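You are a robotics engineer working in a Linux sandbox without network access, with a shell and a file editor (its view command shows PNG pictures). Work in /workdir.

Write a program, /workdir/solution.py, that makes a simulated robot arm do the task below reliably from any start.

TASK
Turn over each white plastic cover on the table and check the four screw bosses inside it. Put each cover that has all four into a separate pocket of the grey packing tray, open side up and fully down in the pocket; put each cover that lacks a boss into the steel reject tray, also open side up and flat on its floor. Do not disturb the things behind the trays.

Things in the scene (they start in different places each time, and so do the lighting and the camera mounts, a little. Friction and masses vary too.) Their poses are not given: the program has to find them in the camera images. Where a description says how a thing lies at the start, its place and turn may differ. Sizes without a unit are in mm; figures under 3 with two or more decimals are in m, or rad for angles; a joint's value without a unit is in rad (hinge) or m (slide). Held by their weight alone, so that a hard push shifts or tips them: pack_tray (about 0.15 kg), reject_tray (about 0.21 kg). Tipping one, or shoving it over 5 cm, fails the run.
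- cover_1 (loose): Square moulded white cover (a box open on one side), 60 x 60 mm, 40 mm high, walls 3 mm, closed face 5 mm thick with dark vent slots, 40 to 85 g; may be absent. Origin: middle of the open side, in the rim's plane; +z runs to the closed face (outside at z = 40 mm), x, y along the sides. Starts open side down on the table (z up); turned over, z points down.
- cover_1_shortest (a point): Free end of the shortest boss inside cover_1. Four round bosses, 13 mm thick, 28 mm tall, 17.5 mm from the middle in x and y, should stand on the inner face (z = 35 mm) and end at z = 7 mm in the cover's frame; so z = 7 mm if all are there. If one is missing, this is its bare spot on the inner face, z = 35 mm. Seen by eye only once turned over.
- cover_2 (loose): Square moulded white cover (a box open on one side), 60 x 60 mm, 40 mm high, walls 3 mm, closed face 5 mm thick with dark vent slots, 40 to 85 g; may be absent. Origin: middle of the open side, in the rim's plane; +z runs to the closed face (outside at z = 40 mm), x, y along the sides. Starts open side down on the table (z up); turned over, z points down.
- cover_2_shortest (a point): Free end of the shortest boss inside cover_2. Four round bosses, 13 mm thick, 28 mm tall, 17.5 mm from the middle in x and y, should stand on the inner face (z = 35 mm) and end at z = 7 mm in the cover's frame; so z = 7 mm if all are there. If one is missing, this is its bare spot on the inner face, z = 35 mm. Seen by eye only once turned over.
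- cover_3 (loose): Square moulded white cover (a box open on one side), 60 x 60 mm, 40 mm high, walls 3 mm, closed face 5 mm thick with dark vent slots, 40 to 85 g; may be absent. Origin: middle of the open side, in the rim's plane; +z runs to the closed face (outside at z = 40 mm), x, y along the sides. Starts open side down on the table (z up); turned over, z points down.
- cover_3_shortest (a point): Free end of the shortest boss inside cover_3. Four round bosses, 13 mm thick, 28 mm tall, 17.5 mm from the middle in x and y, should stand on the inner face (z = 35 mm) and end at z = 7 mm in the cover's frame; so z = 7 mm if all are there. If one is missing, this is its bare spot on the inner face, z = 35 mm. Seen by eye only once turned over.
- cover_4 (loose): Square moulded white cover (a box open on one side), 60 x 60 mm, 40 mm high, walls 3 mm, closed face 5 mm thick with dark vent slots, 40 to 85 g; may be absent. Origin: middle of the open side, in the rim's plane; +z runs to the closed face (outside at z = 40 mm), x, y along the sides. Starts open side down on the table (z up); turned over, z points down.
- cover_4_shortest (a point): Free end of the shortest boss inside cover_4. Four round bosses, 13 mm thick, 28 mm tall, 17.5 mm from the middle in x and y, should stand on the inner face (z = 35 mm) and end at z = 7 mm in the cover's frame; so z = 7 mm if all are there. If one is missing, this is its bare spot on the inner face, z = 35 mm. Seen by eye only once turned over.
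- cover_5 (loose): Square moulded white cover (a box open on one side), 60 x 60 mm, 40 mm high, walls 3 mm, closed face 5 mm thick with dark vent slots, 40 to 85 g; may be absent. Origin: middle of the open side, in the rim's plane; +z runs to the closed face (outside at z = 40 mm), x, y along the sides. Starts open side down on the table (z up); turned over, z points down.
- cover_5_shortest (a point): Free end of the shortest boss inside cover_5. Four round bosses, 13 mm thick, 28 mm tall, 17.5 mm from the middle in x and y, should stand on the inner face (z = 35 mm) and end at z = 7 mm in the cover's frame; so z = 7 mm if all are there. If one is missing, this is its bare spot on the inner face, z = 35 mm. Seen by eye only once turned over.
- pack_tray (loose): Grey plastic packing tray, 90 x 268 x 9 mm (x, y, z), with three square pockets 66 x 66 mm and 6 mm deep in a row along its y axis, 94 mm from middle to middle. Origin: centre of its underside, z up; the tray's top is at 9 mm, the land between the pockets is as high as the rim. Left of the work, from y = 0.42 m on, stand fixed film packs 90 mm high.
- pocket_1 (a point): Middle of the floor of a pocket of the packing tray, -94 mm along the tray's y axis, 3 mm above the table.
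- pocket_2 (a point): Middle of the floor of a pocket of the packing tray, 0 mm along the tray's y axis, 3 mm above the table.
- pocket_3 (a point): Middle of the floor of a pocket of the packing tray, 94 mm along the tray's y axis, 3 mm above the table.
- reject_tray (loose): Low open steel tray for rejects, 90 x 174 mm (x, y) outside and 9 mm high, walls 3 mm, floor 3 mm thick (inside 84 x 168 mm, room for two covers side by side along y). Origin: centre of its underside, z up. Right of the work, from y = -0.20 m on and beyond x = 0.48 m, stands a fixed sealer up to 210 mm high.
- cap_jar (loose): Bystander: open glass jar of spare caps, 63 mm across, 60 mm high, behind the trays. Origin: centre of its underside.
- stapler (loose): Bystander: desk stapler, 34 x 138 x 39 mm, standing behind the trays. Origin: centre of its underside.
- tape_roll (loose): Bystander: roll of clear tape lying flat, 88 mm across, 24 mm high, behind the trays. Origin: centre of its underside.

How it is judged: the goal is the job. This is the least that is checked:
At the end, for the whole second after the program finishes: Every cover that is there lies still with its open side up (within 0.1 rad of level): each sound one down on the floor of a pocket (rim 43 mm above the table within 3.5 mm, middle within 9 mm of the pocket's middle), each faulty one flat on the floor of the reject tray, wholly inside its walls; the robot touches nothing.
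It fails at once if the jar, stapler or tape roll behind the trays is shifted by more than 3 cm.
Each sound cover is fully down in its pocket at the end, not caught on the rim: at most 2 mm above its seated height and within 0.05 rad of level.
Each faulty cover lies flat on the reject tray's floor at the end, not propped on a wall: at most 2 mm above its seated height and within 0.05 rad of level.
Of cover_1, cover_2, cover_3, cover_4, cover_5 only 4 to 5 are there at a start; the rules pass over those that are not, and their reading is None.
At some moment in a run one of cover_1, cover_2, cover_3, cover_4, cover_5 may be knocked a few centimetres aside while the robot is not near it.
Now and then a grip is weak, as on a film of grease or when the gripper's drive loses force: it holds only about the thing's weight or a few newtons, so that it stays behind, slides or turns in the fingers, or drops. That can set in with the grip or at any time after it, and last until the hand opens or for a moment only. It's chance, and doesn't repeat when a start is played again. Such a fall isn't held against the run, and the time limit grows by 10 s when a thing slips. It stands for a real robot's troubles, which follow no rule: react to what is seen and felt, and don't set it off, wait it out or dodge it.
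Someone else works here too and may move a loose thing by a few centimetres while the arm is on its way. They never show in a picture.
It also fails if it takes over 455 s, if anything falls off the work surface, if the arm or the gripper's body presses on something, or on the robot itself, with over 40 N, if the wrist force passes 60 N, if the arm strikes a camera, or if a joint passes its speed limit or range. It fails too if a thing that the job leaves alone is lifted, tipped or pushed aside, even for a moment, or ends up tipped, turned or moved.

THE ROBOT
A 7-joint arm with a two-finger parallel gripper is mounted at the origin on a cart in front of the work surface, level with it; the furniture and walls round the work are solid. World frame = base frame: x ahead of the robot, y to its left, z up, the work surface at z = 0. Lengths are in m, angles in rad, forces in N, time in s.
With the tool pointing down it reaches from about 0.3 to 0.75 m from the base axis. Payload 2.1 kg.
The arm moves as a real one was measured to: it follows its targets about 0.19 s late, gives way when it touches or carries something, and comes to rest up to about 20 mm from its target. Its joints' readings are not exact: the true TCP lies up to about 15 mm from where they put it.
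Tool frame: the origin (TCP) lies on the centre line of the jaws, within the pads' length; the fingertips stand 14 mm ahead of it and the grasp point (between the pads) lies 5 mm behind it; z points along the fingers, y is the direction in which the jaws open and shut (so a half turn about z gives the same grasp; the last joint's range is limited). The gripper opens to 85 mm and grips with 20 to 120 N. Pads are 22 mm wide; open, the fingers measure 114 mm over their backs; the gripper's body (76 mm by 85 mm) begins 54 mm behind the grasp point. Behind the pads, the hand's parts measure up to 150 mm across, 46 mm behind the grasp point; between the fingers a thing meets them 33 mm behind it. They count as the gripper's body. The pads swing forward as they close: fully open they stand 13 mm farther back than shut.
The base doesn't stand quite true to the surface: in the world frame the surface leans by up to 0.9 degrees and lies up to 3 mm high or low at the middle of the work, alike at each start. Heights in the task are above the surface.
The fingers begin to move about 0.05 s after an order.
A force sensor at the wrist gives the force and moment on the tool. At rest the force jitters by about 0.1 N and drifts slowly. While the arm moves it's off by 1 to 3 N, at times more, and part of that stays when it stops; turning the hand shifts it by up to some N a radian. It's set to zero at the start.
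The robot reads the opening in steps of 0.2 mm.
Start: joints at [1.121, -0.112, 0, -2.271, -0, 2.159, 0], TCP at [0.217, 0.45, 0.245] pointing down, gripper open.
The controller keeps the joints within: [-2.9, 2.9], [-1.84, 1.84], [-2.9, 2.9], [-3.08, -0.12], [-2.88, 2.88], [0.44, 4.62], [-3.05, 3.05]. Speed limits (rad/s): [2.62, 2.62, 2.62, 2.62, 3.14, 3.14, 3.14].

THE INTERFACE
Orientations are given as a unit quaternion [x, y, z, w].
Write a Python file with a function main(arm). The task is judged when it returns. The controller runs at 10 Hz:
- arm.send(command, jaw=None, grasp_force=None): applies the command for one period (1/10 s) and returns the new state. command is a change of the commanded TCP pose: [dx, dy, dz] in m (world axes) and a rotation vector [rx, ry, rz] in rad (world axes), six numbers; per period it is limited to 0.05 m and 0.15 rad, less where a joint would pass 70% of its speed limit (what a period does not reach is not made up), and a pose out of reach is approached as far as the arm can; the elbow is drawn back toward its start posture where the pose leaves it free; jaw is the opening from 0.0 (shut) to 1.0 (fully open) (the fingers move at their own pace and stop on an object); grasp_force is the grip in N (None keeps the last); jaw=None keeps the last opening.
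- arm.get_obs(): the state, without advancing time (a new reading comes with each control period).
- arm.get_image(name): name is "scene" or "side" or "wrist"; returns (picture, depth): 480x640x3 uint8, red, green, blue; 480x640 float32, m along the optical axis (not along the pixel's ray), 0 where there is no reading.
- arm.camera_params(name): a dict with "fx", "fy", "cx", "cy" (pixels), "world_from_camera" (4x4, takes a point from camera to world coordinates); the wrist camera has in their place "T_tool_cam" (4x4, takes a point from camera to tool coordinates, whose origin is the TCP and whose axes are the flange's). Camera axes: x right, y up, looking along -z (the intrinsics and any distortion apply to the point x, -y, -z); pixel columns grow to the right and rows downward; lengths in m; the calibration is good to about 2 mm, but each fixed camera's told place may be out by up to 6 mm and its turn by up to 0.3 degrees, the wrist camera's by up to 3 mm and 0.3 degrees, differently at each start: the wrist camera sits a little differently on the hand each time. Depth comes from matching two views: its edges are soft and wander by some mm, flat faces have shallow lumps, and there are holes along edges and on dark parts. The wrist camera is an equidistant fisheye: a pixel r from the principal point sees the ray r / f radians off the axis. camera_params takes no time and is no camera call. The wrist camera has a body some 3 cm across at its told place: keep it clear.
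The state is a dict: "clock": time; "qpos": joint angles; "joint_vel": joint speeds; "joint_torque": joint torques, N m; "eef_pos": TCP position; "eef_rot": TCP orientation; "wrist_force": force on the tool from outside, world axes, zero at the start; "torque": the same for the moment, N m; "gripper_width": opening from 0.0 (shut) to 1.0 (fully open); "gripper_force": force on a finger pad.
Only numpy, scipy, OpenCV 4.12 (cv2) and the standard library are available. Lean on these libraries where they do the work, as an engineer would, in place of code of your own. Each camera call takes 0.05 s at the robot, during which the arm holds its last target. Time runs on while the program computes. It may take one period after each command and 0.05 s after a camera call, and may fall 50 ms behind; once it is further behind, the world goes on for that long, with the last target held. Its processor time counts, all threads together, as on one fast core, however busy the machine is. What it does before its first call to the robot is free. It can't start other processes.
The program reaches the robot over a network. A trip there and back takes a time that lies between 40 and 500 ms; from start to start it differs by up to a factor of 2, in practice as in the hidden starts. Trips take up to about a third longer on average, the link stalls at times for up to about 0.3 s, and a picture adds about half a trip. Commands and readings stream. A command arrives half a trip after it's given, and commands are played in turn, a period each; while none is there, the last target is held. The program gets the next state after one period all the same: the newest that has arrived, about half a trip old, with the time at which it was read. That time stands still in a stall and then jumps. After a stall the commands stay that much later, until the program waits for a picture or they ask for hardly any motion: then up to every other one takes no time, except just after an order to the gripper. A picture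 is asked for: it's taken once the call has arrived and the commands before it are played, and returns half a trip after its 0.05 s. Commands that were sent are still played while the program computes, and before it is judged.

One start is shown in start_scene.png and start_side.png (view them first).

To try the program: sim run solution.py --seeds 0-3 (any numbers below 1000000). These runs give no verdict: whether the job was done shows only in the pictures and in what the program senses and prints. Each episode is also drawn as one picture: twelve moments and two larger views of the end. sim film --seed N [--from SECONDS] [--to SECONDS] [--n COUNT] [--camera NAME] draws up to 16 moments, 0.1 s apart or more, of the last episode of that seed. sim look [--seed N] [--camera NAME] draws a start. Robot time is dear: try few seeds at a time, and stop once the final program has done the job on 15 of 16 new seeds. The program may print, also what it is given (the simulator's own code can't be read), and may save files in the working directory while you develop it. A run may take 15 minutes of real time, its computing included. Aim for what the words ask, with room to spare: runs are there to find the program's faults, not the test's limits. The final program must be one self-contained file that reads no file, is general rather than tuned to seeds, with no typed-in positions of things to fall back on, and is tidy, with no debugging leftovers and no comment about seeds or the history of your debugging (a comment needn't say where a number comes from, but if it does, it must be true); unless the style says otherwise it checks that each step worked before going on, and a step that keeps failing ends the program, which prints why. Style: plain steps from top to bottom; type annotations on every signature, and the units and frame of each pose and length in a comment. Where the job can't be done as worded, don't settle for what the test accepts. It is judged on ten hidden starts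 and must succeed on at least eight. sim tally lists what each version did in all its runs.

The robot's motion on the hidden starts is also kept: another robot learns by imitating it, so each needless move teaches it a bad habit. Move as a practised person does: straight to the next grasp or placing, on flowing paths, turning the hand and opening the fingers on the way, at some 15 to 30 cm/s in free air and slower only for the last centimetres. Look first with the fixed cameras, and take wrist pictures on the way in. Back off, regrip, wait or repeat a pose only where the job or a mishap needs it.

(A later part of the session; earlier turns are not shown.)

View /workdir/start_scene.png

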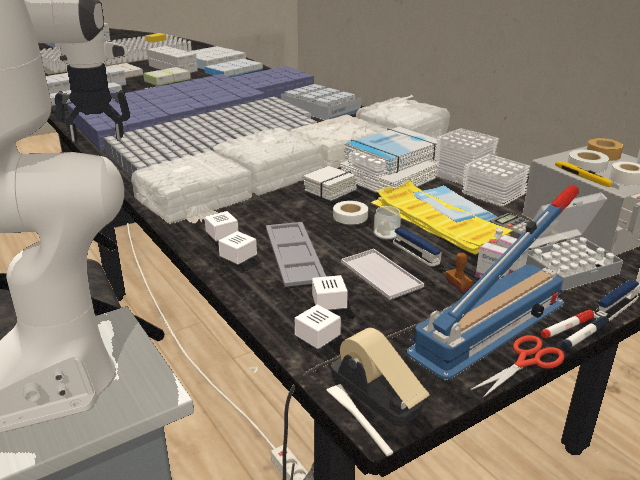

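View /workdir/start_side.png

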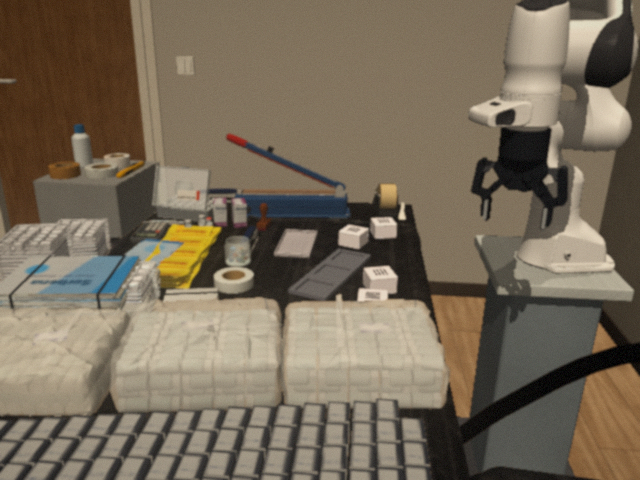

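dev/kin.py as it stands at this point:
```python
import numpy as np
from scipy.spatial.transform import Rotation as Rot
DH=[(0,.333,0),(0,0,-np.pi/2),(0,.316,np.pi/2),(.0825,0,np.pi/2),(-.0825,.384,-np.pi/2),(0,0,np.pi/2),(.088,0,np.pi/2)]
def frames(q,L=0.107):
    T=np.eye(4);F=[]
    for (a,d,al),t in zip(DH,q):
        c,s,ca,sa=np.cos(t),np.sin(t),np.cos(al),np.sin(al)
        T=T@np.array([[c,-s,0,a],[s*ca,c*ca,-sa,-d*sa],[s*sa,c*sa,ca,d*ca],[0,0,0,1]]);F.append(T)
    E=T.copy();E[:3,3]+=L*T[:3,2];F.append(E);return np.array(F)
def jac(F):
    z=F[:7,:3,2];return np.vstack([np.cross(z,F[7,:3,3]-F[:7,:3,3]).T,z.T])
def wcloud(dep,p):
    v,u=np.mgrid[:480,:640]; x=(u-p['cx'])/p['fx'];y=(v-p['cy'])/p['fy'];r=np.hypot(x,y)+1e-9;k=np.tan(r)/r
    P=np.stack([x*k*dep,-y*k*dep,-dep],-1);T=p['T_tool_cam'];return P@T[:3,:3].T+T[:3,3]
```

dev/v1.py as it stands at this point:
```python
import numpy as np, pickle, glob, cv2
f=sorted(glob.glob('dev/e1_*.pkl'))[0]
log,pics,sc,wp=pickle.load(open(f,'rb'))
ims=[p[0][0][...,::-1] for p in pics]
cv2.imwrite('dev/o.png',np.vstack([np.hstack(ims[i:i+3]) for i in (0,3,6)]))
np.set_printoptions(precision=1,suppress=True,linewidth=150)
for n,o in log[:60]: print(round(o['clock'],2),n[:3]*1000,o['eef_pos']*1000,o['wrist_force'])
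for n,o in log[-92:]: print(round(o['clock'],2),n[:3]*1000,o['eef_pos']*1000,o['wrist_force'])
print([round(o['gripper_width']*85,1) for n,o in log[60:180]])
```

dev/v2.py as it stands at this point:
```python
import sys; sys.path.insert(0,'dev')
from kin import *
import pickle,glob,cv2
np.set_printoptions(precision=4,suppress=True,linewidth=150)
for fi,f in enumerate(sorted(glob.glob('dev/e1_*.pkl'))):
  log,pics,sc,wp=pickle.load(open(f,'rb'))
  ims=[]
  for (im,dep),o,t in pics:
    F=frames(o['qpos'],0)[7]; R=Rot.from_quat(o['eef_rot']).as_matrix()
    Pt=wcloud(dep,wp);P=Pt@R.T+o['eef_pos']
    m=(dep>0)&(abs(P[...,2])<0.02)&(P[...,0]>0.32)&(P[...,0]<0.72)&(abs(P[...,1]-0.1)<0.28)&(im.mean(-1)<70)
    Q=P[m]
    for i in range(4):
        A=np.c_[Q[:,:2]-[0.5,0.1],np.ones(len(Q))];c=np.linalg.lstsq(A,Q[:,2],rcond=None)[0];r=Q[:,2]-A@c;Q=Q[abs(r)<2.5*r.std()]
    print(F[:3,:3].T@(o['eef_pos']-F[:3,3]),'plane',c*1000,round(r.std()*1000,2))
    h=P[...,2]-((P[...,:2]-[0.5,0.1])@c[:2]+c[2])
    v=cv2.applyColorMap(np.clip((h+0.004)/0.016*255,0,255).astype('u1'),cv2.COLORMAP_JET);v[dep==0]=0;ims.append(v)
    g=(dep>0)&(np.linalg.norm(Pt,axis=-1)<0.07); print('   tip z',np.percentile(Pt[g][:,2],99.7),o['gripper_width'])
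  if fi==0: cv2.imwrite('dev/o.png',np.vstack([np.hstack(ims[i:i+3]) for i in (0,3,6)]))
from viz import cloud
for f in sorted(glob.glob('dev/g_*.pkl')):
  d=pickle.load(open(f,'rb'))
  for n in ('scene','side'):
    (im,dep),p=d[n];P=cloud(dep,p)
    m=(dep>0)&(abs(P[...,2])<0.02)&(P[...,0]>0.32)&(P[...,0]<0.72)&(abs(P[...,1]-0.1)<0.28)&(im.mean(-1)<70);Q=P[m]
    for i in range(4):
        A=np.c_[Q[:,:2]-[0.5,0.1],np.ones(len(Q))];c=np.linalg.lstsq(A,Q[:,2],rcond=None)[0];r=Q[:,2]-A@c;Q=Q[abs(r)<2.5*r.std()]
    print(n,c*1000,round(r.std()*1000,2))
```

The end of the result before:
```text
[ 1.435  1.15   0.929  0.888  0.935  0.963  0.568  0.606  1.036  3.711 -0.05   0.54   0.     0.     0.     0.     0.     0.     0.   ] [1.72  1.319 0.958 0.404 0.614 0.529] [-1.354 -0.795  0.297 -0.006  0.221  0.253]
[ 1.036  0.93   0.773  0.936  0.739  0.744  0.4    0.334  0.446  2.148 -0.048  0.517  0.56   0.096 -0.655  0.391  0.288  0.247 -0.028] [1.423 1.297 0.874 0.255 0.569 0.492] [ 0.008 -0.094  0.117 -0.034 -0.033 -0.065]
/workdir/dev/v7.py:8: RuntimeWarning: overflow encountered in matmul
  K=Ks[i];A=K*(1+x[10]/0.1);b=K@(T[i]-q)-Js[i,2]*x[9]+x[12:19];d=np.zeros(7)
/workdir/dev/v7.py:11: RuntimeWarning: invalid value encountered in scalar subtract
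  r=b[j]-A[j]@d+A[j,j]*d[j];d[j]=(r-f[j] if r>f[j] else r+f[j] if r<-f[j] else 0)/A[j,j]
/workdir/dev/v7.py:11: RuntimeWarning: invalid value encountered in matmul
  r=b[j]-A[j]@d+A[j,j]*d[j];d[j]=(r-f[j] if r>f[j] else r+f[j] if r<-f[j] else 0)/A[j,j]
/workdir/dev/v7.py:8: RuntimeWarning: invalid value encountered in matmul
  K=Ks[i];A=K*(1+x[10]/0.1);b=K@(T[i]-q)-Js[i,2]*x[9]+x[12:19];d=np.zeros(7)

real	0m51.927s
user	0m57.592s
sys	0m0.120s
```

```bash
cd /workdir; cat > dev/v8.py <<'E'
import sys; sys.path.insert(0,'dev')
from kin import *
import pickle,glob,cv2
rows=[]
for f in sorted(glob.glob('dev/e1_*.pkl')):
  log,pics,sc,wp=pickle.load(open(f,'rb'));ims=[]
  for k in (1,2,3):
    (im,dep),o,t=pics[k];P=wcloud(dep,wp);m=(dep>0)&(np.linalg.norm(P,axis=-1)<0.11)&(im.mean(-1)<140);Q=P[m]*1000
    c=np.full((440,640,3),255,'u1')
    for z in range(-80,30,10): cv2.line(c,(0,100-4*z),(640,100-4*z),(200,200,200));cv2.putText(c,str(z),(0,100-4*z),0,.4,0)
    for y in range(-70,80,10): cv2.line(c,(320+4*y,0),(320+4*y,440),(200,200,200));cv2.putText(c,str(y),(320+4*y,12),0,.35,0)
    col=cv2.applyColorMap(np.clip((Q[:,0]+40)*4,0,255).astype('u1')[:,None],cv2.COLORMAP_JET)[:,0]
    u=(320+4*Q[:,1]).astype(int).clip(0,639);v=(100-4*Q[:,2]).astype(int).clip(0,439);c[v,u]=col;ims.append(c)
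  rows.append(np.hstack(ims))
cv2.imwrite('dev/o.png',np.vstack(rows))
E
python3 dev/v8.py
```

View /workdir/dev/o.png

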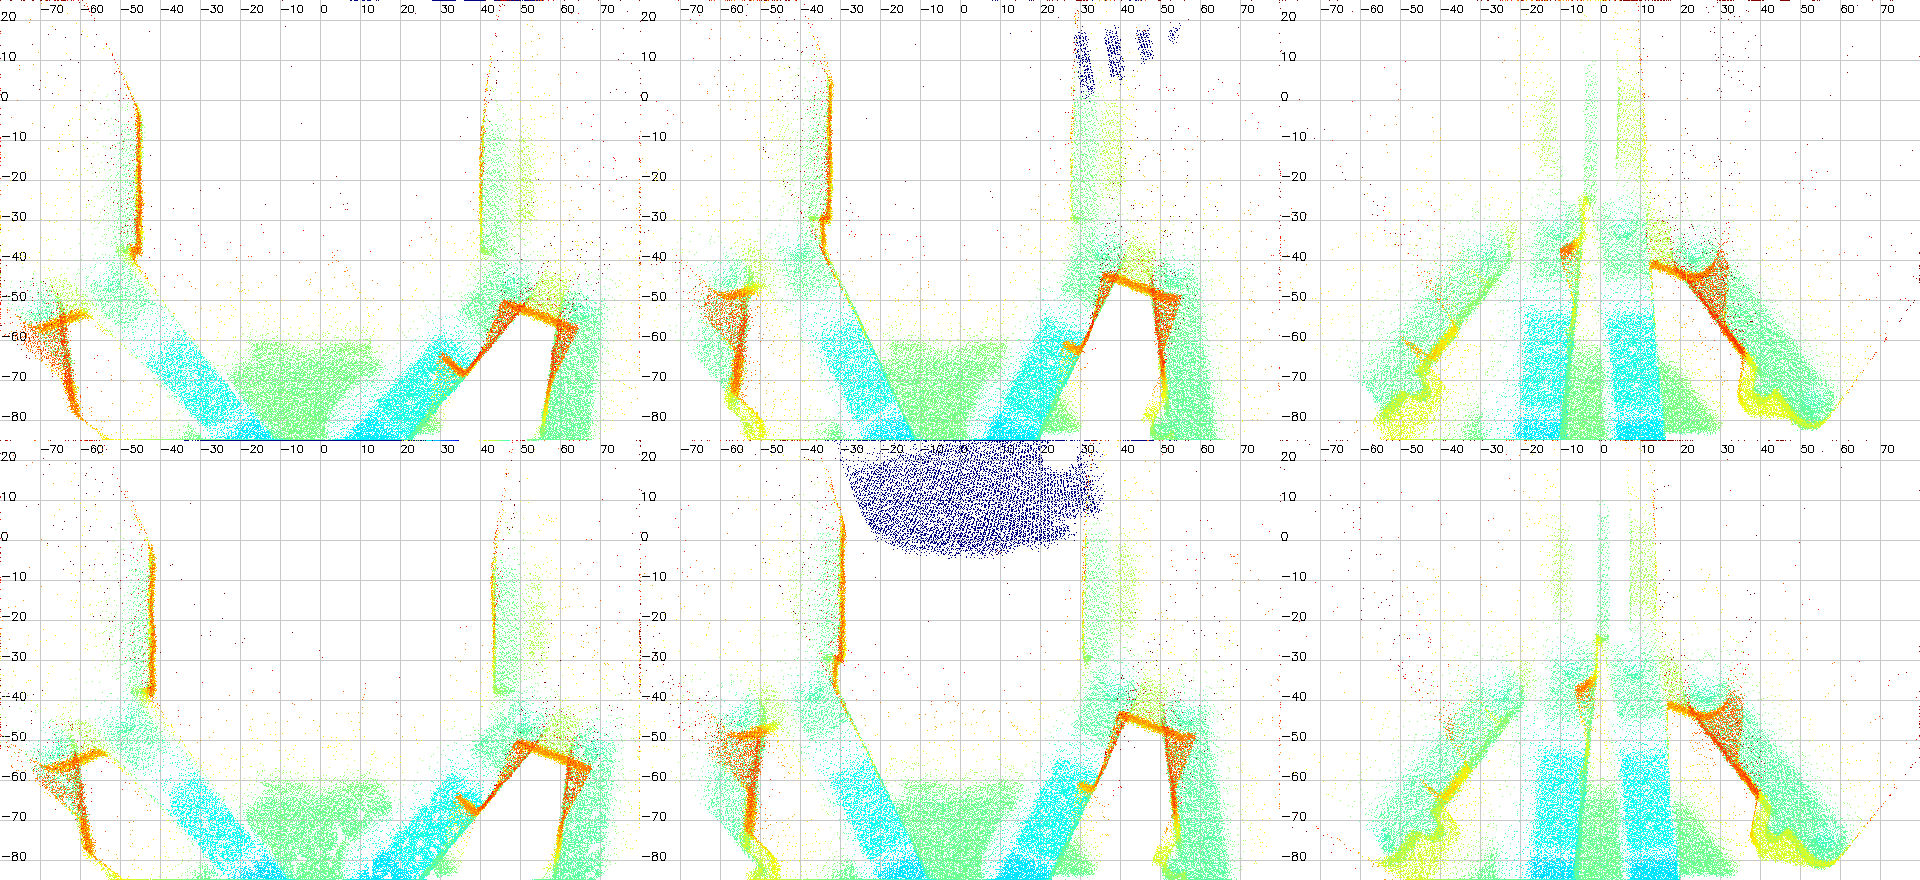

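```bash
cd /workdir; cat > dev/p1.py <<'E'
"""Turn each cover over, check its bosses, and put it into the packing tray or the reject tray.

A cover is turned over in two quarter turns about the jaws' axis. The leaning hand takes it, leans
the other way and stands it on its side. The hand swings back, looks into the open side, takes the
cover again and makes the second quarter turn on the way to the tray.

Lengths are in m, angles in rad, forces in N, times in s. A pose is a 4x4 matrix. Frames:
  arm frame    the base frame as the joint readings give it.
  table frame  the arm frame, levelled on the table top as last seen: z is the height above it.
               All points and poses are in this frame unless a comment names another.
  tool frame   origin at the TCP, z along the fingers, y along the jaws' travel, camera toward -x.
  cover frame  origin in the middle of the cover's outer box, z toward its closed face.
  tray frame   origin in the middle of the tray's underside, y along its length, z up.
The hand's "heading" is the bearing of the tool's x axis. Its "lean" is its angle from upright,
positive toward the heading, which brings the camera to the top.
"""
from dataclasses import dataclass, field
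from itertools import product
from typing import Any, Callable, Iterator, Optional, Sequence

import cv2
import numpy as np
from scipy import ndimage
from scipy.optimize import least_squares
from scipy.spatial import cKDTree
from scipy.spatial.transform import Rotation

Array = np.ndarray

# The things (m, each in its own frame).
COVER_HALF = np.array([0.030, 0.030, 0.020])
CAVITY_HALF = 0.027
INNER_FACE_Z = 0.015
BOSS_END_Z = -0.013
BOSS_OFFSET = 0.0175
BOSS_RADIUS = 0.0065
TRAY_HEIGHT = 0.009
TRAY_FLOOR = 0.003

# Where covers and trays are looked for (m, table frame): x and y of the low and the high corner.
WORK_LOW = np.array([0.28, -0.19])
WORK_HIGH = np.array([0.72, 0.42])

UP = np.array([0.0, 0.0, 1.0])


class Mishap(Exception):
    """A step did not work; another look and another try may mend it."""


# ---------------------------------------------------------------------------------------------
# Geometry
# ---------------------------------------------------------------------------------------------

def make_pose(rotation: Array, position: Sequence[float]) -> Array:
    """Pose from a 3x3 rotation and a position (m)."""
    pose = np.eye(4)
    pose[:3, :3], pose[:3, 3] = rotation, position
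    return pose


def turn(axis: Array, angle: float) -> Array:
    """3x3 rotation by `angle` (rad) about the unit vector `axis`."""
    return cv2.Rodrigues(axis * angle)[0]


def nudged(pose: Array, twist: Array) -> Array:
    """`pose` shifted by twist[:3] (m) and turned by twist[3:] (rad), both in its parent's axes."""
    return make_pose(turn(twist[3:], 1.0) @ pose[:3, :3], pose[:3, 3] + twist[:3])


def twist_between(start: Array, end: Array) -> Array:
    """The twist (m, rad) that nudges pose `start` to pose `end`."""
    rotation = Rotation.from_matrix(end[:3, :3] @ start[:3, :3].T)
    return np.concatenate([end[:3, 3] - start[:3, 3], rotation.as_rotvec()])


def shifted(pose: Array, shift: Array) -> Array:
    """`pose` moved by `shift` (m, its parent's axes)."""
    return make_pose(pose[:3, :3], pose[:3, 3] + shift)


def to_parent(pose: Array, points: Array) -> Array:
    """Points (m) given in the frame of `pose`, in its parent frame. Takes a stack of poses too."""
    return points @ np.swapaxes(pose[..., :3, :3], -1, -2) + pose[..., None, :3, 3]


def to_local(pose: Array, points: Array) -> Array:
    """Points (m) given in the parent frame, in the frame of `pose`. Takes a stack of poses too."""
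    return (points - pose[..., None, :3, 3]) @ pose[..., :3, :3]


def length(vectors: Array) -> Array:
    """Length of each vector along the last axis."""
    return np.sqrt(np.einsum("...i,...i", vectors, vectors))


def prism_distance(*excesses: Array) -> Array:
    """Signed distance (m) to a box or cylinder, from how far a point is out along each axis (m)."""
    outside = np.sqrt(sum(np.maximum(excess, 0.0) ** 2 for excess in excesses))
    return outside + np.minimum(np.maximum.reduce(excesses), 0.0)


def box_distance(points: Array, half: Array) -> Array:
    """Signed distance (m) from points to the box of half sizes `half` (m) round their origin."""
    return prism_distance(*(np.abs(points[..., i]) - half[i] for i in range(3)))


def facing(cover: Array) -> str:
    """Where the open side of a cover at this pose faces: "down", "side" or "up"."""
    return "down" if cover[2, 2] > 0.7 else "up" if cover[2, 2] < -0.7 else "side"


@dataclass
class Tray:
    """A tray with its places for covers."""
    name: str
    half: Array                 # half width and half length (m)
    hollow_half: Array          # the same for each of its hollows (m)
    hollows: Sequence[float]    # middle of each hollow (m, y in the tray frame)
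    slots: Sequence[float]      # middle of each place for a cover (m, y in the tray frame)
    play: float                 # how far off its place a cover may be let down (m)
    pose: Array = field(default_factory=lambda: np.eye(4))
    filled: set = field(default_factory=set)  # the slots that hold a finished cover

    def seat(self, slot: float) -> Array:
        """Middle of the floor at a slot (m, table frame)."""
        return self.pose[:3, 3] + slot * self.pose[:3, 1] + TRAY_FLOOR * UP

    def slab_distance(self, points: Array) -> Array:
        """Signed distance (m) from points (m, tray frame) to the tray's outer box."""
        return box_distance(points, np.append(self.half, TRAY_HEIGHT))

    def surface_distance(self, points: Array) -> Array:
        """Signed distance (m) from points (m, tray frame) to the tray's surface."""
        along = np.minimum.reduce([np.abs(points[..., 1] - y) for y in self.hollows])
        hollow = prism_distance(np.abs(points[..., 0]) - self.hollow_half[0],
                                along - self.hollow_half[1], TRAY_FLOOR - points[..., 2])
        return np.maximum(self.slab_distance(points), -hollow)


# ---------------------------------------------------------------------------------------------
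# Seeing
# ---------------------------------------------------------------------------------------------

@dataclass
class View:
    """One picture as a cloud of points."""
    points: Array   # (n, 3), m, table frame
    shade: Array    # (n,), brightness as a multiple of the table's
    eye: Array      # the camera's place (m, table frame)
    noise: float    # how far a point may lie off its surface (m)

    def white_points(self, lowest: float) -> Array:
        """The points (m) bright enough for a cover, from height `lowest` (m) up."""
        return self.points[(self.shade > 1.7) & (self.points[:, 2] > lowest)]


def in_work_area(points: Array) -> Array:
    """Which of the points (m) lie over the work area."""
    return ((points[:, :2] > WORK_LOW) & (points[:, :2] < WORK_HIGH)).all(axis=1)


def thinned(points: Array, count: int) -> Array:
    """At most `count` of the points, evenly picked."""
    return points[np.linspace(0, len(points) - 1, min(count, len(points))).astype(int)]


def make_view(images: tuple[Array, Array], params: dict, camera: Array,
              fisheye: bool) -> tuple[View, Array]:
    """The view from a camera at pose `camera` (arm frame), and the arm-to-table transform in it."""
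    stride, noise = (2, 0.001) if fisheye else (1, 0.003)
    grey = cv2.cvtColor(images[0], cv2.COLOR_RGB2GRAY)[::stride, ::stride]
    depth = images[1][::stride, ::stride]
    relief = cv2.morphologyEx(depth, cv2.MORPH_GRADIENT, np.ones((2, 2), np.uint8))
    rows, columns = np.nonzero((depth > 0) & (relief < 0.04 * depth) & (depth < 2.2))
    rays = np.column_stack([(columns * stride - params["cx"]) / params["fx"],
                            (params["cy"] - rows * stride) / params["fy"], -np.ones(len(rows))])
    if fisheye:
        angle = np.maximum(length(rays[:, :2]), 1e-9)
        rays[:, :2] *= (np.tan(angle) / angle)[:, None]
    points = to_parent(camera, rays * depth[rows, columns, None])
    grey = grey[rows, columns].astype(float)

    # The table is the darker part of what lies low in the work area.
    low = in_work_area(points) & (np.abs(points[:, 2]) < 0.025)
    if low.sum() < 500:
        raise Mishap("the table is not in view")
    table = thinned(points[low & (grey <= np.median(grey[low]))], 1500)
    middle = table.mean(axis=0)
    design = np.column_stack([table[:, :2] - middle[:2], np.ones(len(table))])
    plane = least_squares(lambda p: design @ p - table[:, 2], [0.0, 0.0, np.median(table[:, 2])],
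                          jac=lambda p: design.copy(), loss="cauchy", f_scale=noise).x
    rotation = turn(np.array([-plane[1], plane[0], 0.0]), 1.0)
    level = make_pose(rotation, [*middle[:2], 0.0] - rotation @ [*middle[:2], plane[2]])
    points = to_parent(level, points)
    table_grey = np.percentile(grey[low & (points[:, 2] < noise)], 60)
    return View(points, grey / table_grey, (level @ camera)[:3, 3], noise), level


def fit_pose(misfit: Callable[[Array], Array], guess: Array, free: Sequence[int],
             noise: float) -> Array:
    """The pose near `guess` with the least misfits (m). `free` picks the twist's parts to vary."""
    axes = np.diag([0.001, 0.001, 0.001, 0.03, 0.03, 0.03])[list(free)]
    result = least_squares(lambda x: misfit(nudged(guess, (x - 1.0) @ axes)) / noise,
                           np.ones(len(free)), loss="cauchy", x_scale=5.0, diff_step=0.05,
                           ftol=1e-3, max_nfev=20)
    return nudged(guess, (result.x - 1.0) @ axes)


def agreement(misfits: Array, tolerance: float) -> Array:
    """From 0 to 1: how well points with these misfits (m) agree, given a `tolerance` (m)."""
    return np.exp(-(misfits / tolerance) ** 2).mean(axis=-1)


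def ray_crossings(points: Array, eye: Array, z: float) -> Array:
    """x and y (m) where the rays from `eye` to the points cross height `z`, all in one frame."""
    rays = points - eye
    rise = np.where(np.abs(rays[..., 2:]) < 1e-9, 1e-9, rays[..., 2:])
    return eye[..., :2] + rays[..., :2] * (z - eye[..., 2:]) / rise


def cover_misfit(cover: Array, points: Array, eye: Array) -> Array:
    """Distance (m) of each point from what `eye` can see of a cover at pose(s) `cover`."""
    local, eye = to_local(cover, points), to_local(cover, eye[None])
    x, y, z = np.abs(local[..., 0]), np.abs(local[..., 1]), local[..., 2]
    outer = box_distance(local, COVER_HALF)
    shell = np.maximum(outer, -prism_distance(x - CAVITY_HALF, y - CAVITY_HALF, z - INNER_FACE_Z))
    boss = prism_distance(np.hypot(x - BOSS_OFFSET, y - BOSS_OFFSET) - BOSS_RADIUS,
                          np.maximum(BOSS_END_Z - z, z - INNER_FACE_Z))
    entry = np.abs(ray_crossings(local, eye, -COVER_HALF[2]))
    looks_in = (eye[..., 2] < -COVER_HALF[2]) & (np.maximum(entry[..., 0], entry[..., 1]) < 0.030)
    return np.where(looks_in, np.where(np.abs(boss) < np.abs(shell), boss, shell), outer)


def fit_cover(view: View, points: Array, guesses: Array, free: Sequence[int]) -> tuple[Array, float]:
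    """The cover pose that suits the points (m) best, from a stack of guesses, and its agreement."""
    few, many = thinned(points, 90), thinned(points, 700)
    rough = agreement(cover_misfit(guesses, few, view.eye), 0.006)
    best, best_score = guesses[0], -1.0
    for _ in range(3):
        guess = guesses[rough.argmax()]
        pose = fit_pose(lambda p: cover_misfit(p, many, view.eye), guess, free, 1.5 * view.noise)
        score = float(agreement(cover_misfit(pose, many, view.eye), 2.5 * view.noise))
        if score > best_score:
            best, best_score = pose, score
        if score > 0.75:
            break
        rough[guesses[:, :3, 2] @ guess[:3, 2] > 0.8] = -1.0
    return best, best_score


def resting_poses(middle: Array) -> Array:
    """A stack of poses: every way a cover can rest on the table round `middle` (m, x and y)."""
    angles = [(yaw, pitch) for pitch, span in ((0, 90), (180, 90), (90, 360))
              for yaw in range(0, span, 15)]
    rotations = Rotation.from_euler("ZY", angles, degrees=True).as_matrix()
    shifts = np.array(list(product(np.linspace(-0.014, 0.014, 5), repeat=2)))
    poses = np.tile(np.eye(4), (len(rotations), len(shifts), 1, 1))
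    poses[..., :3, :3] = rotations[:, None]
    poses[..., :2, 3] = middle + shifts
    poses[..., 2, 3] = (np.abs(rotations[:, 2]) @ COVER_HALF)[:, None]
    return poses.reshape(-1, 4, 4)


def covers_among(view: View, points: Array, free: Sequence[int]) -> Iterator[Array]:
    """The pose of each cover that white points (m) of the view show."""
    cells = np.floor(points / 0.004).astype(np.int64) @ [1 << 24, 1 << 12, 1]
    points = points[np.unique(cells, return_index=True)[1]]
    while len(points) > 60:
        tree, seeds = cKDTree(points[:, :2]), thinned(points[:, :2], 150)
        counts = tree.query_ball_point(seeds, 0.035, return_length=True)
        if counts.max() < 60:
            return
        middle = seeds[counts.argmax()]
        for _ in range(3):
            near = tree.query_ball_point(middle, 0.045, return_sorted=True)
            middle = np.percentile(points[near, :2], [3, 97], axis=0).mean(axis=0)
        cover, score = fit_cover(view, points[near], resting_poses(middle), free)
        used = box_distance(to_local(cover, points), COVER_HALF) < 0.004 + 3 * view.noise
        if score > 0.5 and used.sum() >= 60:
            cover_debug.append((score, used.sum()))
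            yield cover
        else:
            used[near] = True
        points = points[~used]
cover_debug = []


def find_tray(view: View, tray: Tray, yaws: Array, allowed: Callable[[Array], Array]) -> Array:
    """Pose of a tray as a light rectangle on the dark table.

    It is turned by one of `yaws` (rad), and its middle is at a place (m) that `allowed` passes.
    """
    cell, corner = 0.004, WORK_LOW - 0.05  # m
    shape = ((WORK_HIGH + 0.05 - corner) / cell).astype(int)
    low = np.abs(view.points[:, 2]) < 0.016
    places = (ray_crossings(view.points[low], view.eye, 0.005) - corner) / cell + 0.5
    bins = {"bins": shape, "range": [(0, n) for n in shape]}
    votes = np.histogram2d(*places.T, weights=np.clip(2 * (view.shade[low] - 1.7), -1, 1), **bins)[0]
    votes = np.clip(votes, -1, 1).astype(np.float32)
    grid = np.moveaxis(np.indices(shape), 0, -1) * cell + corner
    barred = ~allowed(np.dstack([grid, np.zeros(shape)]))
    patch = np.moveaxis(np.indices((81, 81)), 0, -1) * cell - 40 * cell
    best_score, best = 0.0, None
    for yaw in yaws:
        excess = (np.abs(patch @ turn(UP, yaw)[:2, :2]) - tray.half).max(axis=-1)
        template = np.clip(-excess / cell, -1, 1) * (excess < 0.014)
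        scores = cv2.filter2D(votes, -1, template.astype(np.float32), borderType=cv2.BORDER_CONSTANT)
        scores[barred] = 0.0
        peak = np.unravel_index(scores.argmax(), scores.shape)
        if scores[peak] > best_score:
            best_score, best = scores[peak], make_pose(turn(UP, yaw), [*grid[peak], 0.0])
    cover_debug.append(best_score / (4 * tray.half.prod() / cell ** 2))
    if best_score < 0.15 * 4 * tray.half.prod() / cell ** 2:
        raise Mishap(f"the {tray.name} is not to be seen")
    return best


def refine_tray(view: View, tray: Tray) -> Array:
    """Pose of a tray from its relief in a wrist view; it may be some cm from where it was."""
    heights = view.points[:, 2]
    points = view.points[(heights > 0.0018) & (heights < 0.012) & (view.shade > 1.2)]
    points = points[tray.slab_distance(to_local(tray.pose, points)) < 0.05]
    walls, floor = points[points[:, 2] > 0.005], points[points[:, 2] <= 0.005]
    if len(walls) < 50:
        raise Mishap(f"the {tray.name} is not under the hand")
    few = np.vstack([thinned(walls, 80), thinned(floor, 60)])
    many = np.vstack([thinned(walls, 1200), thinned(floor, 800)])
    shifts = np.array(list(product(np.linspace(-0.048, 0.048, 17), repeat=2)))
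    guesses = np.array([[nudged(tray.pose, np.append(np.zeros(5), yaw))] * len(shifts)
                        for yaw in np.linspace(-0.24, 0.24, 7)])
    guesses[..., :2, 3] += shifts
    guesses = guesses.reshape(-1, 4, 4)
    rough = agreement(tray.surface_distance(to_local(guesses, few)), 0.004)
    rough -= 0.5 * length(guesses[:, :3, 3] - tray.pose[:3, 3])
    pose = fit_pose(lambda p: tray.surface_distance(to_local(p, many)), guesses[rough.argmax()],
                    (0, 1, 5), 1.5 * view.noise)
    own = many[tray.slab_distance(to_local(pose, many)) < 0.008]
    cover_debug.append(agreement(tray.surface_distance(to_local(pose, own)), 2.5 * view.noise))
    if len(own) < 200 or agreement(tray.surface_distance(to_local(pose, own)), 2.5 * view.noise) < 0.7:
        raise Mishap(f"the {tray.name} does not match what the wrist camera sees")
    return pose
E
cat > dev/t1.py <<'E'
import sys; sys.path.insert(0,'dev')
from p1 import *
import p1,pickle,glob,time
np.set_printoptions(precision=3,suppress=True,linewidth=170)
def trays():
    return (Tray('pack',np.array([.045,.134]),np.array([.033,.033]),(-.094,0,.094),(-.094,0,.094),.001),Tray('rej',np.array([.045,.087]),np.array([.042,.084]),(0,),(-.044,.044),.005))
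def scene(ims,p):
    t0=time.time();cover_debug.clear()
    v,L=make_view(ims,p,p['world_from_camera'],False);t1=time.time()
    w=v.white_points(0.018);w=w[in_work_area(w)&(w[:,2]<0.08)]
    cs=list(covers_among(v,w,(0,1,5)));t2=time.time()
    a,b=trays();y=np.radians(np.arange(-90,90,3))
    a.pose=find_tray(v,a,y,lambda g:g[...,0]>0)
    b.pose=find_tray(v,b,y,lambda g:a.slab_distance(to_local(a.pose,g))>0.035);t3=time.time()
    print([facing(c) for c in cs],np.round([t1-t0,t2-t1,t3-t2],2),[np.round(x,2).tolist() for x in cover_debug])
    im=cv2.resize(ims[0],None,fx=2,fy=2)
    def draw(T,h,z):
        P=to_parent(np.linalg.inv(L@p['world_from_camera'])@T,np.array([[-1,-1,0],[1,-1,0],[1,1,0],[-1,1,0]])*[h[0],h[1],0]+[0,0,z])
        uv=np.c_[p['cx']+p['fx']*P[:,0]/-P[:,2],p['cy']-p['fy']*P[:,1]/-P[:,2]]*2+.5
        cv2.polylines(im,[uv.round().astype('i4')],1,(255,0,0),1)
    for c in cs: draw(c,COVER_HALF,0.02)
    for t in (a,b): draw(t.pose,t.half,0.009)
    return cs,a,b,im[380:740,340:900,::-1]
if __name__=='__main__':
  out=[]
  for f in sorted(glob.glob('dev/g_*.pkl')):
    d=pickle.load(open(f,'rb'));out.append(scene(*d['scene'])[3])
  cv2.imwrite('dev/o.png',np.vstack([np.hstack(out[i:i+3]) for i in (0,3,5)]))
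  yaw=lambda T:np.degrees(np.arctan2(T[1,0],T[0,0]))
  for f in sorted(glob.glob('dev/e1_*.pkl')):
    log,pics,sc,wp=pickle.load(open(f,'rb'));cs,a,b,_=scene(*sc)
    for ims,o,t in pics[:10]:
        T=make_pose(Rotation.from_quat(o['eef_rot']).as_matrix(),o['eef_pos']);cover_debug.clear();t0=time.time()
        v,L=make_view(ims,wp,T@wp['T_tool_cam'],True);t1=time.time()
        w=v.white_points(0.012);w=w[in_work_area(w)&(w[:,2]<0.08)&(length(w-v.eye)<0.35)]
        print(t.round(2),round(t1-t0,3))
        for c in covers_among(v,w,range(6)):
            k=min(cs,key=lambda k:length(k[:3,3]-c[:3,3]));print('    ',facing(c),k[:2,3],((c-k)[:3,3]*1000).round(1),round((yaw(c)-yaw(k)+45)%90-45,1),np.round(cover_debug[-1],2),round(time.time()-t1,2));t1=time.time()
        for tr in (a,b):
            try: t1=time.time();P=refine_tray(v,tr);print('    ',tr.name,((P-tr.pose)[:2,3]*1000).round(1),round(yaw(P)-yaw(tr.pose),1),round(cover_debug[-1],2),round(time.time()-t1,2))
            except Mishap as e: print('    ',e)
E
OMP_NUM_THREADS=1 python3 dev/t1.py
```

View /workdir/dev/o.png

```text
['down', 'down', 'down', 'down', 'down', 'up'] [0.11 0.13 1.24] [[0.93, 518.0], [0.91, 447.0], [0.92, 433.0], [0.91, 367.0], [0.83, 344.0], [0.84, 72.0], 0.85, 1.16]
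['down', 'down', 'down', 'down', 'down'] [0.07 0.12 1.24] [[0.94, 554.0], [0.92, 456.0], [0.89, 431.0], [0.85, 389.0], [0.87, 386.0], 0.95, 1.18]
['down', 'down', 'down', 'down'] [0.05 0.09 1.25] [[0.91, 475.0], [0.93, 476.0], [0.89, 381.0], [0.91, 356.0], 1.01, 1.14]
['down', 'down', 'down', 'down'] [0.05 0.09 1.25] [[0.94, 518.0], [0.89, 448.0], [0.9, 372.0], [0.89, 368.0], 0.84, 1.03]
['down', 'down', 'down', 'down', 'down'] [0.04 0.12 1.23] [[0.93, 457.0], [0.91, 470.0], [0.93, 435.0], [0.89, 418.0], [0.87, 436.0], 0.85, 1.2]
['down', 'down', 'down', 'down', 'down'] [0.03 0.11 1.23] [[0.93, 560.0], [0.92, 486.0], [0.92, 457.0], [0.91, 431.0], [0.93, 386.0], 0.95, 1.18]
['down', 'down', 'down', 'down'] [0.06 0.09 1.22] [[0.93, 456.0], [0.92, 425.0], [0.93, 365.0], [0.89, 381.0], 0.9, 1.16]
['down', 'down', 'down', 'down', 'side', 'side'] [0.08 0.13 1.22] [[0.89, 438.0], [0.89, 486.0], [0.86, 431.0], [0.85, 358.0], [0.86, 144.0], [0.91, 70.0], 0.87, 1.19]
['down', 'down', 'down', 'down'] [0.2  0.09 1.21] [[0.94, 518.0], [0.89, 448.0], [0.9, 372.0], [0.89, 368.0], 0.84, 1.03]
[0.47 0.15 0.25 1.57 0.  ] 0.016
     down [0.488 0.069] [7.1 0.1 0.1] 2.8 [  0.92 415.  ] 0.03
     pack [ 3.9 -7.1] -0.7 0.91 0.1
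     rej [5.6 3. ] 1.2 0.9 0.04
[ 0.45  0.12  0.14  1.57 -0.61] 0.015
     down [0.488 0.069] [ 2.3 -5.   0. ] 1.9 [  0.95 535.  ] 0.03
     down [0.369 0.28 ] [ 0.1 -0.9  0.1] -0.9 [  0.96 385.  ] 0.03
     pack [  0.  -12.4] -0.9 0.93 0.04
     rej [ 0.9 -2.4] 1.0 0.89 0.05
[ 0.45  0.12  0.14  1.57 -0.96] 0.013
     down [0.369 0.28 ] [-2.1 -2.3  0.2] -1.3 [  0.95 399.  ] 0.03
     down [0.488 0.069] [-0.7 -6.  -0.1] -0.8 [  0.95 346.  ] 0.03
     pack [ -2.3 -13.6] -0.7 0.94 0.04
     rej [-0.5 -5.8] -0.3 0.9 0.03
[0.45 0.12 0.14 1.57 0.96] 0.015
     down [0.488 0.069] [4.3 4.3 0.1] 5.9 [  0.92 375.  ] 0.03
     the pack does not match what the wrist camera sees
     rej [5.  6.4] 0.9 0.91 0.03
[0.6  0.22 0.12 1.57 0.61] 0.015
     down [0.488 0.069] [5.8 0.6 0.1] 2.9 [  0.95 585.  ] 0.03
     pack [ 1.3 -6.3] -0.3 0.93 0.04
     rej [5.5 4.7] 1.0 0.94 0.04
[ 0.6   0.22  0.12 -1.22  0.61] 0.016
     down [0.464 0.344] [ 6.  -7.8  0.1] 1.2 [  0.95 529.  ] 0.03
     down [0.369 0.28 ] [ 4.9 -5.8  0.1] -1.4 [  0.94 485.  ] 0.03
     down [0.488 0.069] [-12.3  -9.9   0.1] 5.5 [ 0.88 77.  ] 0.02
     pack [  4.9 -14.6] -0.9 0.93 0.04
     the rej does not match what the wrist camera sees
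[ 0.62  0.    0.12 -1.57  0.61] 0.015
     down [0.488 0.069] [  4.4 -10.3   0.1] 2.0 [  0.95 611.  ] 0.03
     pack [  2.2 -17.4] -0.7 0.93 0.04
     rej [ 4.9 -7.7] 0.4 0.94 0.05
[ 0.45  0.12  0.14 -1.4   0.96] 0.014
     down [0.369 0.28 ] [ 1.5 -7.7  0.1] 0.2 [  0.95 511.  ] 0.03
     down [0.464 0.344] [ 2.7 -9.6  0.5] 0.8 [  0.95 166.  ] 0.04
     pack [  1.9 -17.9] -0.6 0.93 0.04
     the rej does not match what the wrist camera sees
[ 0.45  0.12  0.14 -1.4  -0.96] 0.015
     down [0.488 0.069] [8.3 0.  0. ] 2.2 [  0.97 564.  ] 0.03
     pack [ 5.3 -7.6] -0.6 0.92 0.03
     the rej does not match what the wrist camera sees
[ 0.45  0.12  0.14  0.17 -0.87] 0.014
     down [0.488 0.069] [-2.  -0.   0.1] 2.3 [  0.97 524.  ] 0.03
     down [0.464 0.344] [-4.6  2.5 -0. ] 0.3 [  0.93 166.  ] 0.03
     pack [-4.9 -6.1] -0.5 0.93 0.03
     rej [-1.7  3.8] 0.6 0.87 0.03
['down', 'down', 'down', 'down', 'down', 'up'] [0.05 0.12 1.22] [[0.93, 518.0], [0.91, 447.0], [0.92, 433.0], [0.91, 367.0], [0.83, 344.0], [0.84, 72.0], 0.85, 1.16]
[0.47 0.15 0.25 1.57 0.  ] 0.014
     down [0.448 0.072] [10.2 -6.4  0. ] 1.8 [  0.92 417.  ] 0.03
     down [0.499 0.183] [ 7.5 -2.5  0. ] -1.7 [  0.92 376.  ] 0.02
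     pack [0.9 5.4] 2.1 0.92 0.06
     rej [ 5.7 -2.4] 1.6 0.92 0.03
[ 0.45  0.12  0.14  1.57 -0.61] 0.014
     down [0.499 0.183] [ 2.7 -8.3 -0. ] -1.4 [  0.95 609.  ] 0.03
     down [0.448 0.072] [  5.6 -10.6  -0.1] 0.6 [  0.94 512.  ] 0.03
     down [0.525 0.285] [ 2.4 -6.4  0.1] 3.6 [  0.93 241.  ] 0.03
     side [0.404 0.317] [  0.3 -17.8 -10. ] -14.4 [  0.95 205.  ] 0.04
     pack [-3.7 -0.1] 2.1 0.92 0.03
     rej [ 1.4 -7.3] 1.8 0.92 0.03
[ 0.45  0.12  0.14  1.57 -0.96] 0.013
     down [0.499 0.183] [ 0.6 -9.3 -0. ] -1.1 [  0.97 576.  ] 0.03
     down [0.448 0.072] [  4.1 -11.7  -0.1] 3.7 [  0.95 307.  ] 0.02
     down [0.525 0.285] [ 0.4 -7.5 -0.1] 3.8 [  0.96 314.  ] 0.03
     side [0.404 0.317] [ -2.9 -18.5  -9.9] -40.1 [  0.95 255.  ] 0.03
     pack [-5.8 -1.3] 2.2 0.93 0.04
     rej [ 8.  -8.7] 1.7 0.93 0.04
[0.45 0.12 0.14 1.57 0.96] 0.014
     down [ 0.434 -0.091] [ 7.9 -0.4  0.1] 0.9 [  0.95 253.  ] 0.04
     down [0.448 0.072] [ 9.5 -2.9  0.2] -5.9 [  0.9 210. ] 0.02
     pack [-3.   8.8] 3.3 0.9 0.03
     rej [5.8 0.7] 2.4 0.92 0.03
[0.6  0.22 0.12 1.57 0.61] 0.016
     down [0.448 0.072] [ 9.  -5.3  0. ] 1.2 [  0.95 565.  ] 0.03
     down [0.499 0.183] [ 5.6 -2.   0. ] 0.3 [  0.94 504.  ] 0.03
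     pack [-0.8  6.7] 2.6 0.93 0.03
     rej [ 5.8 -0.7] 2.2 0.93 0.04
[ 0.6   0.22  0.12 -1.22  0.61] 0.015
     down [0.525 0.285] [ 1.5 -9.   0. ] 4.3 [  0.95 576.  ] 0.03
     down [0.404 0.317] [  2.6 -10.1  -0. ] 1.8 [  0.95 511.  ] 0.03
     down [0.448 0.072] [  8.3 -12.6   0.1] 0.9 [  0.92 290.  ] 0.02
     down [0.499 0.183] [ 3.4 -6.1  0.2] 4.8 [  0.92 264.  ] 0.02
     pack [-2.9 -2.9] 1.9 0.93 0.03
     the rej is not under the hand
[ 0.62  0.    0.12 -1.57  0.61] 0.014
     down [0.448 0.072] [  3.  -15.7   0. ] 2.2 [  0.95 594.  ] 0.03
     down [0.499 0.183] [  0.3 -12.7   0. ] -1.7 [  0.95 490.  ] 0.03
     down [ 0.434 -0.091] [-6.8 -0.9 -0. ] 5.8 [  0.91 198.  ] 0.03
     pack [-5.  -4.9] 2.1 0.93 0.03
     rej [ -1.  -12.3] 1.6 0.94 0.03
[ 0.45  0.12  0.14 -1.4   0.96] 0.016
     down [0.499 0.183] [ -0.7 -13.6   0. ] -0.8 [  0.95 589.  ] 0.03
     down [0.525 0.285] [ -1.8 -11.8  -0. ] 5.1 [  0.95 483.  ] 0.03
     down [0.404 0.317] [ -1.8 -13.4  -0.1] 1.8 [  0.96 414.  ] 0.03
     pack [-6.2 -5.2] 2.3 0.91 0.03
     the rej is not under the hand
[ 0.45  0.12  0.14 -1.4  -0.96] 0.014
     down [0.499 0.183] [ 2.7 -3.  -0.1] -0.5 [  0.95 518.  ] 0.03
     down [0.448 0.072] [ 4.6 -6.6 -0.1] 1.9 [  0.96 493.  ] 0.02
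     side [ 0.434 -0.091] [ -0.6   5.8 -10.8] 0.3 [  0.95 160.  ] 0.08
     the pack does not match what the wrist camera sees
     rej [ 3.3 -1.4] 2.2 0.9 0.04
[ 0.45  0.12  0.14  0.17 -0.87] 0.014
     down [0.448 0.072] [-1.2 -7.9 -0. ] 1.9 [  0.97 602.  ] 0.03
     down [0.525 0.285] [-6.8 -2.6  0.1] 4.4 [  0.95 509.  ] 0.03
     down [0.499 0.183] [-4.3 -5.3 -0. ] -0.4 [  0.95 484.  ] 0.03
     down [ 0.434 -0.091] [17.7 12.1 -0.4] -1.7 [  0.88 153.  ] 0.03
     pack [-11.1   4.4] 2.6 0.88 0.03
     rej [-4.2 -3.5] 1.9 0.89 0.04
```

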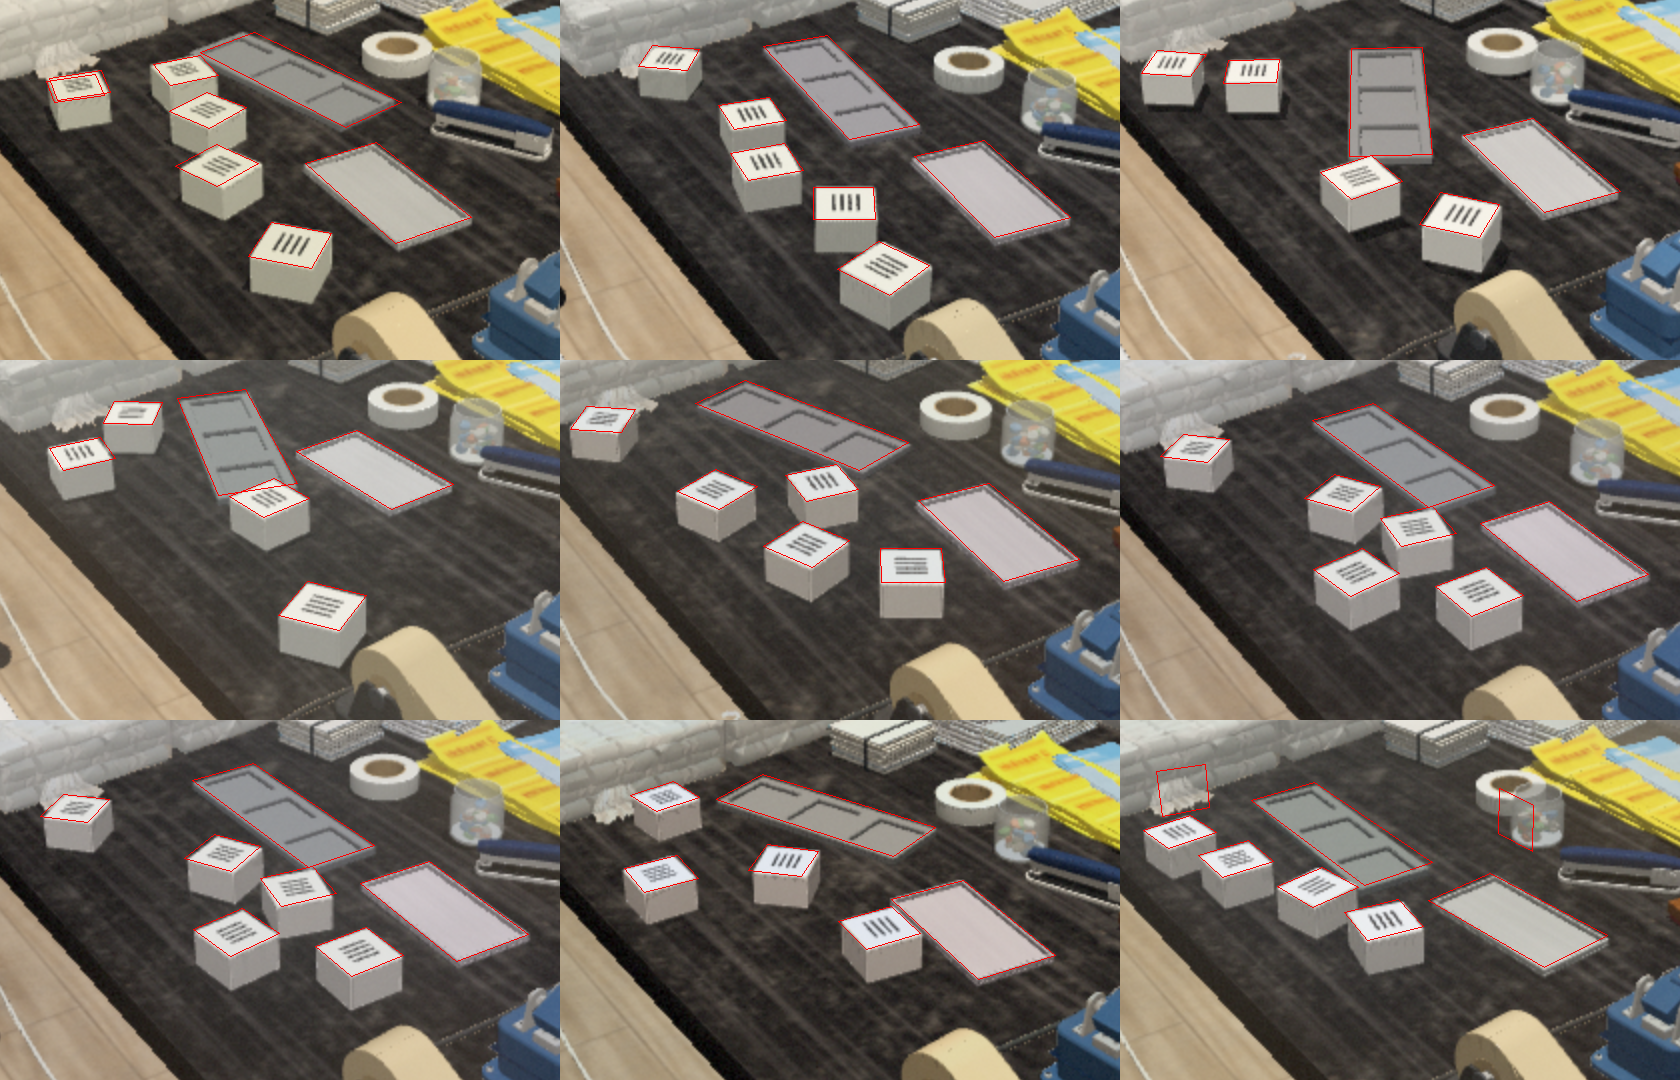

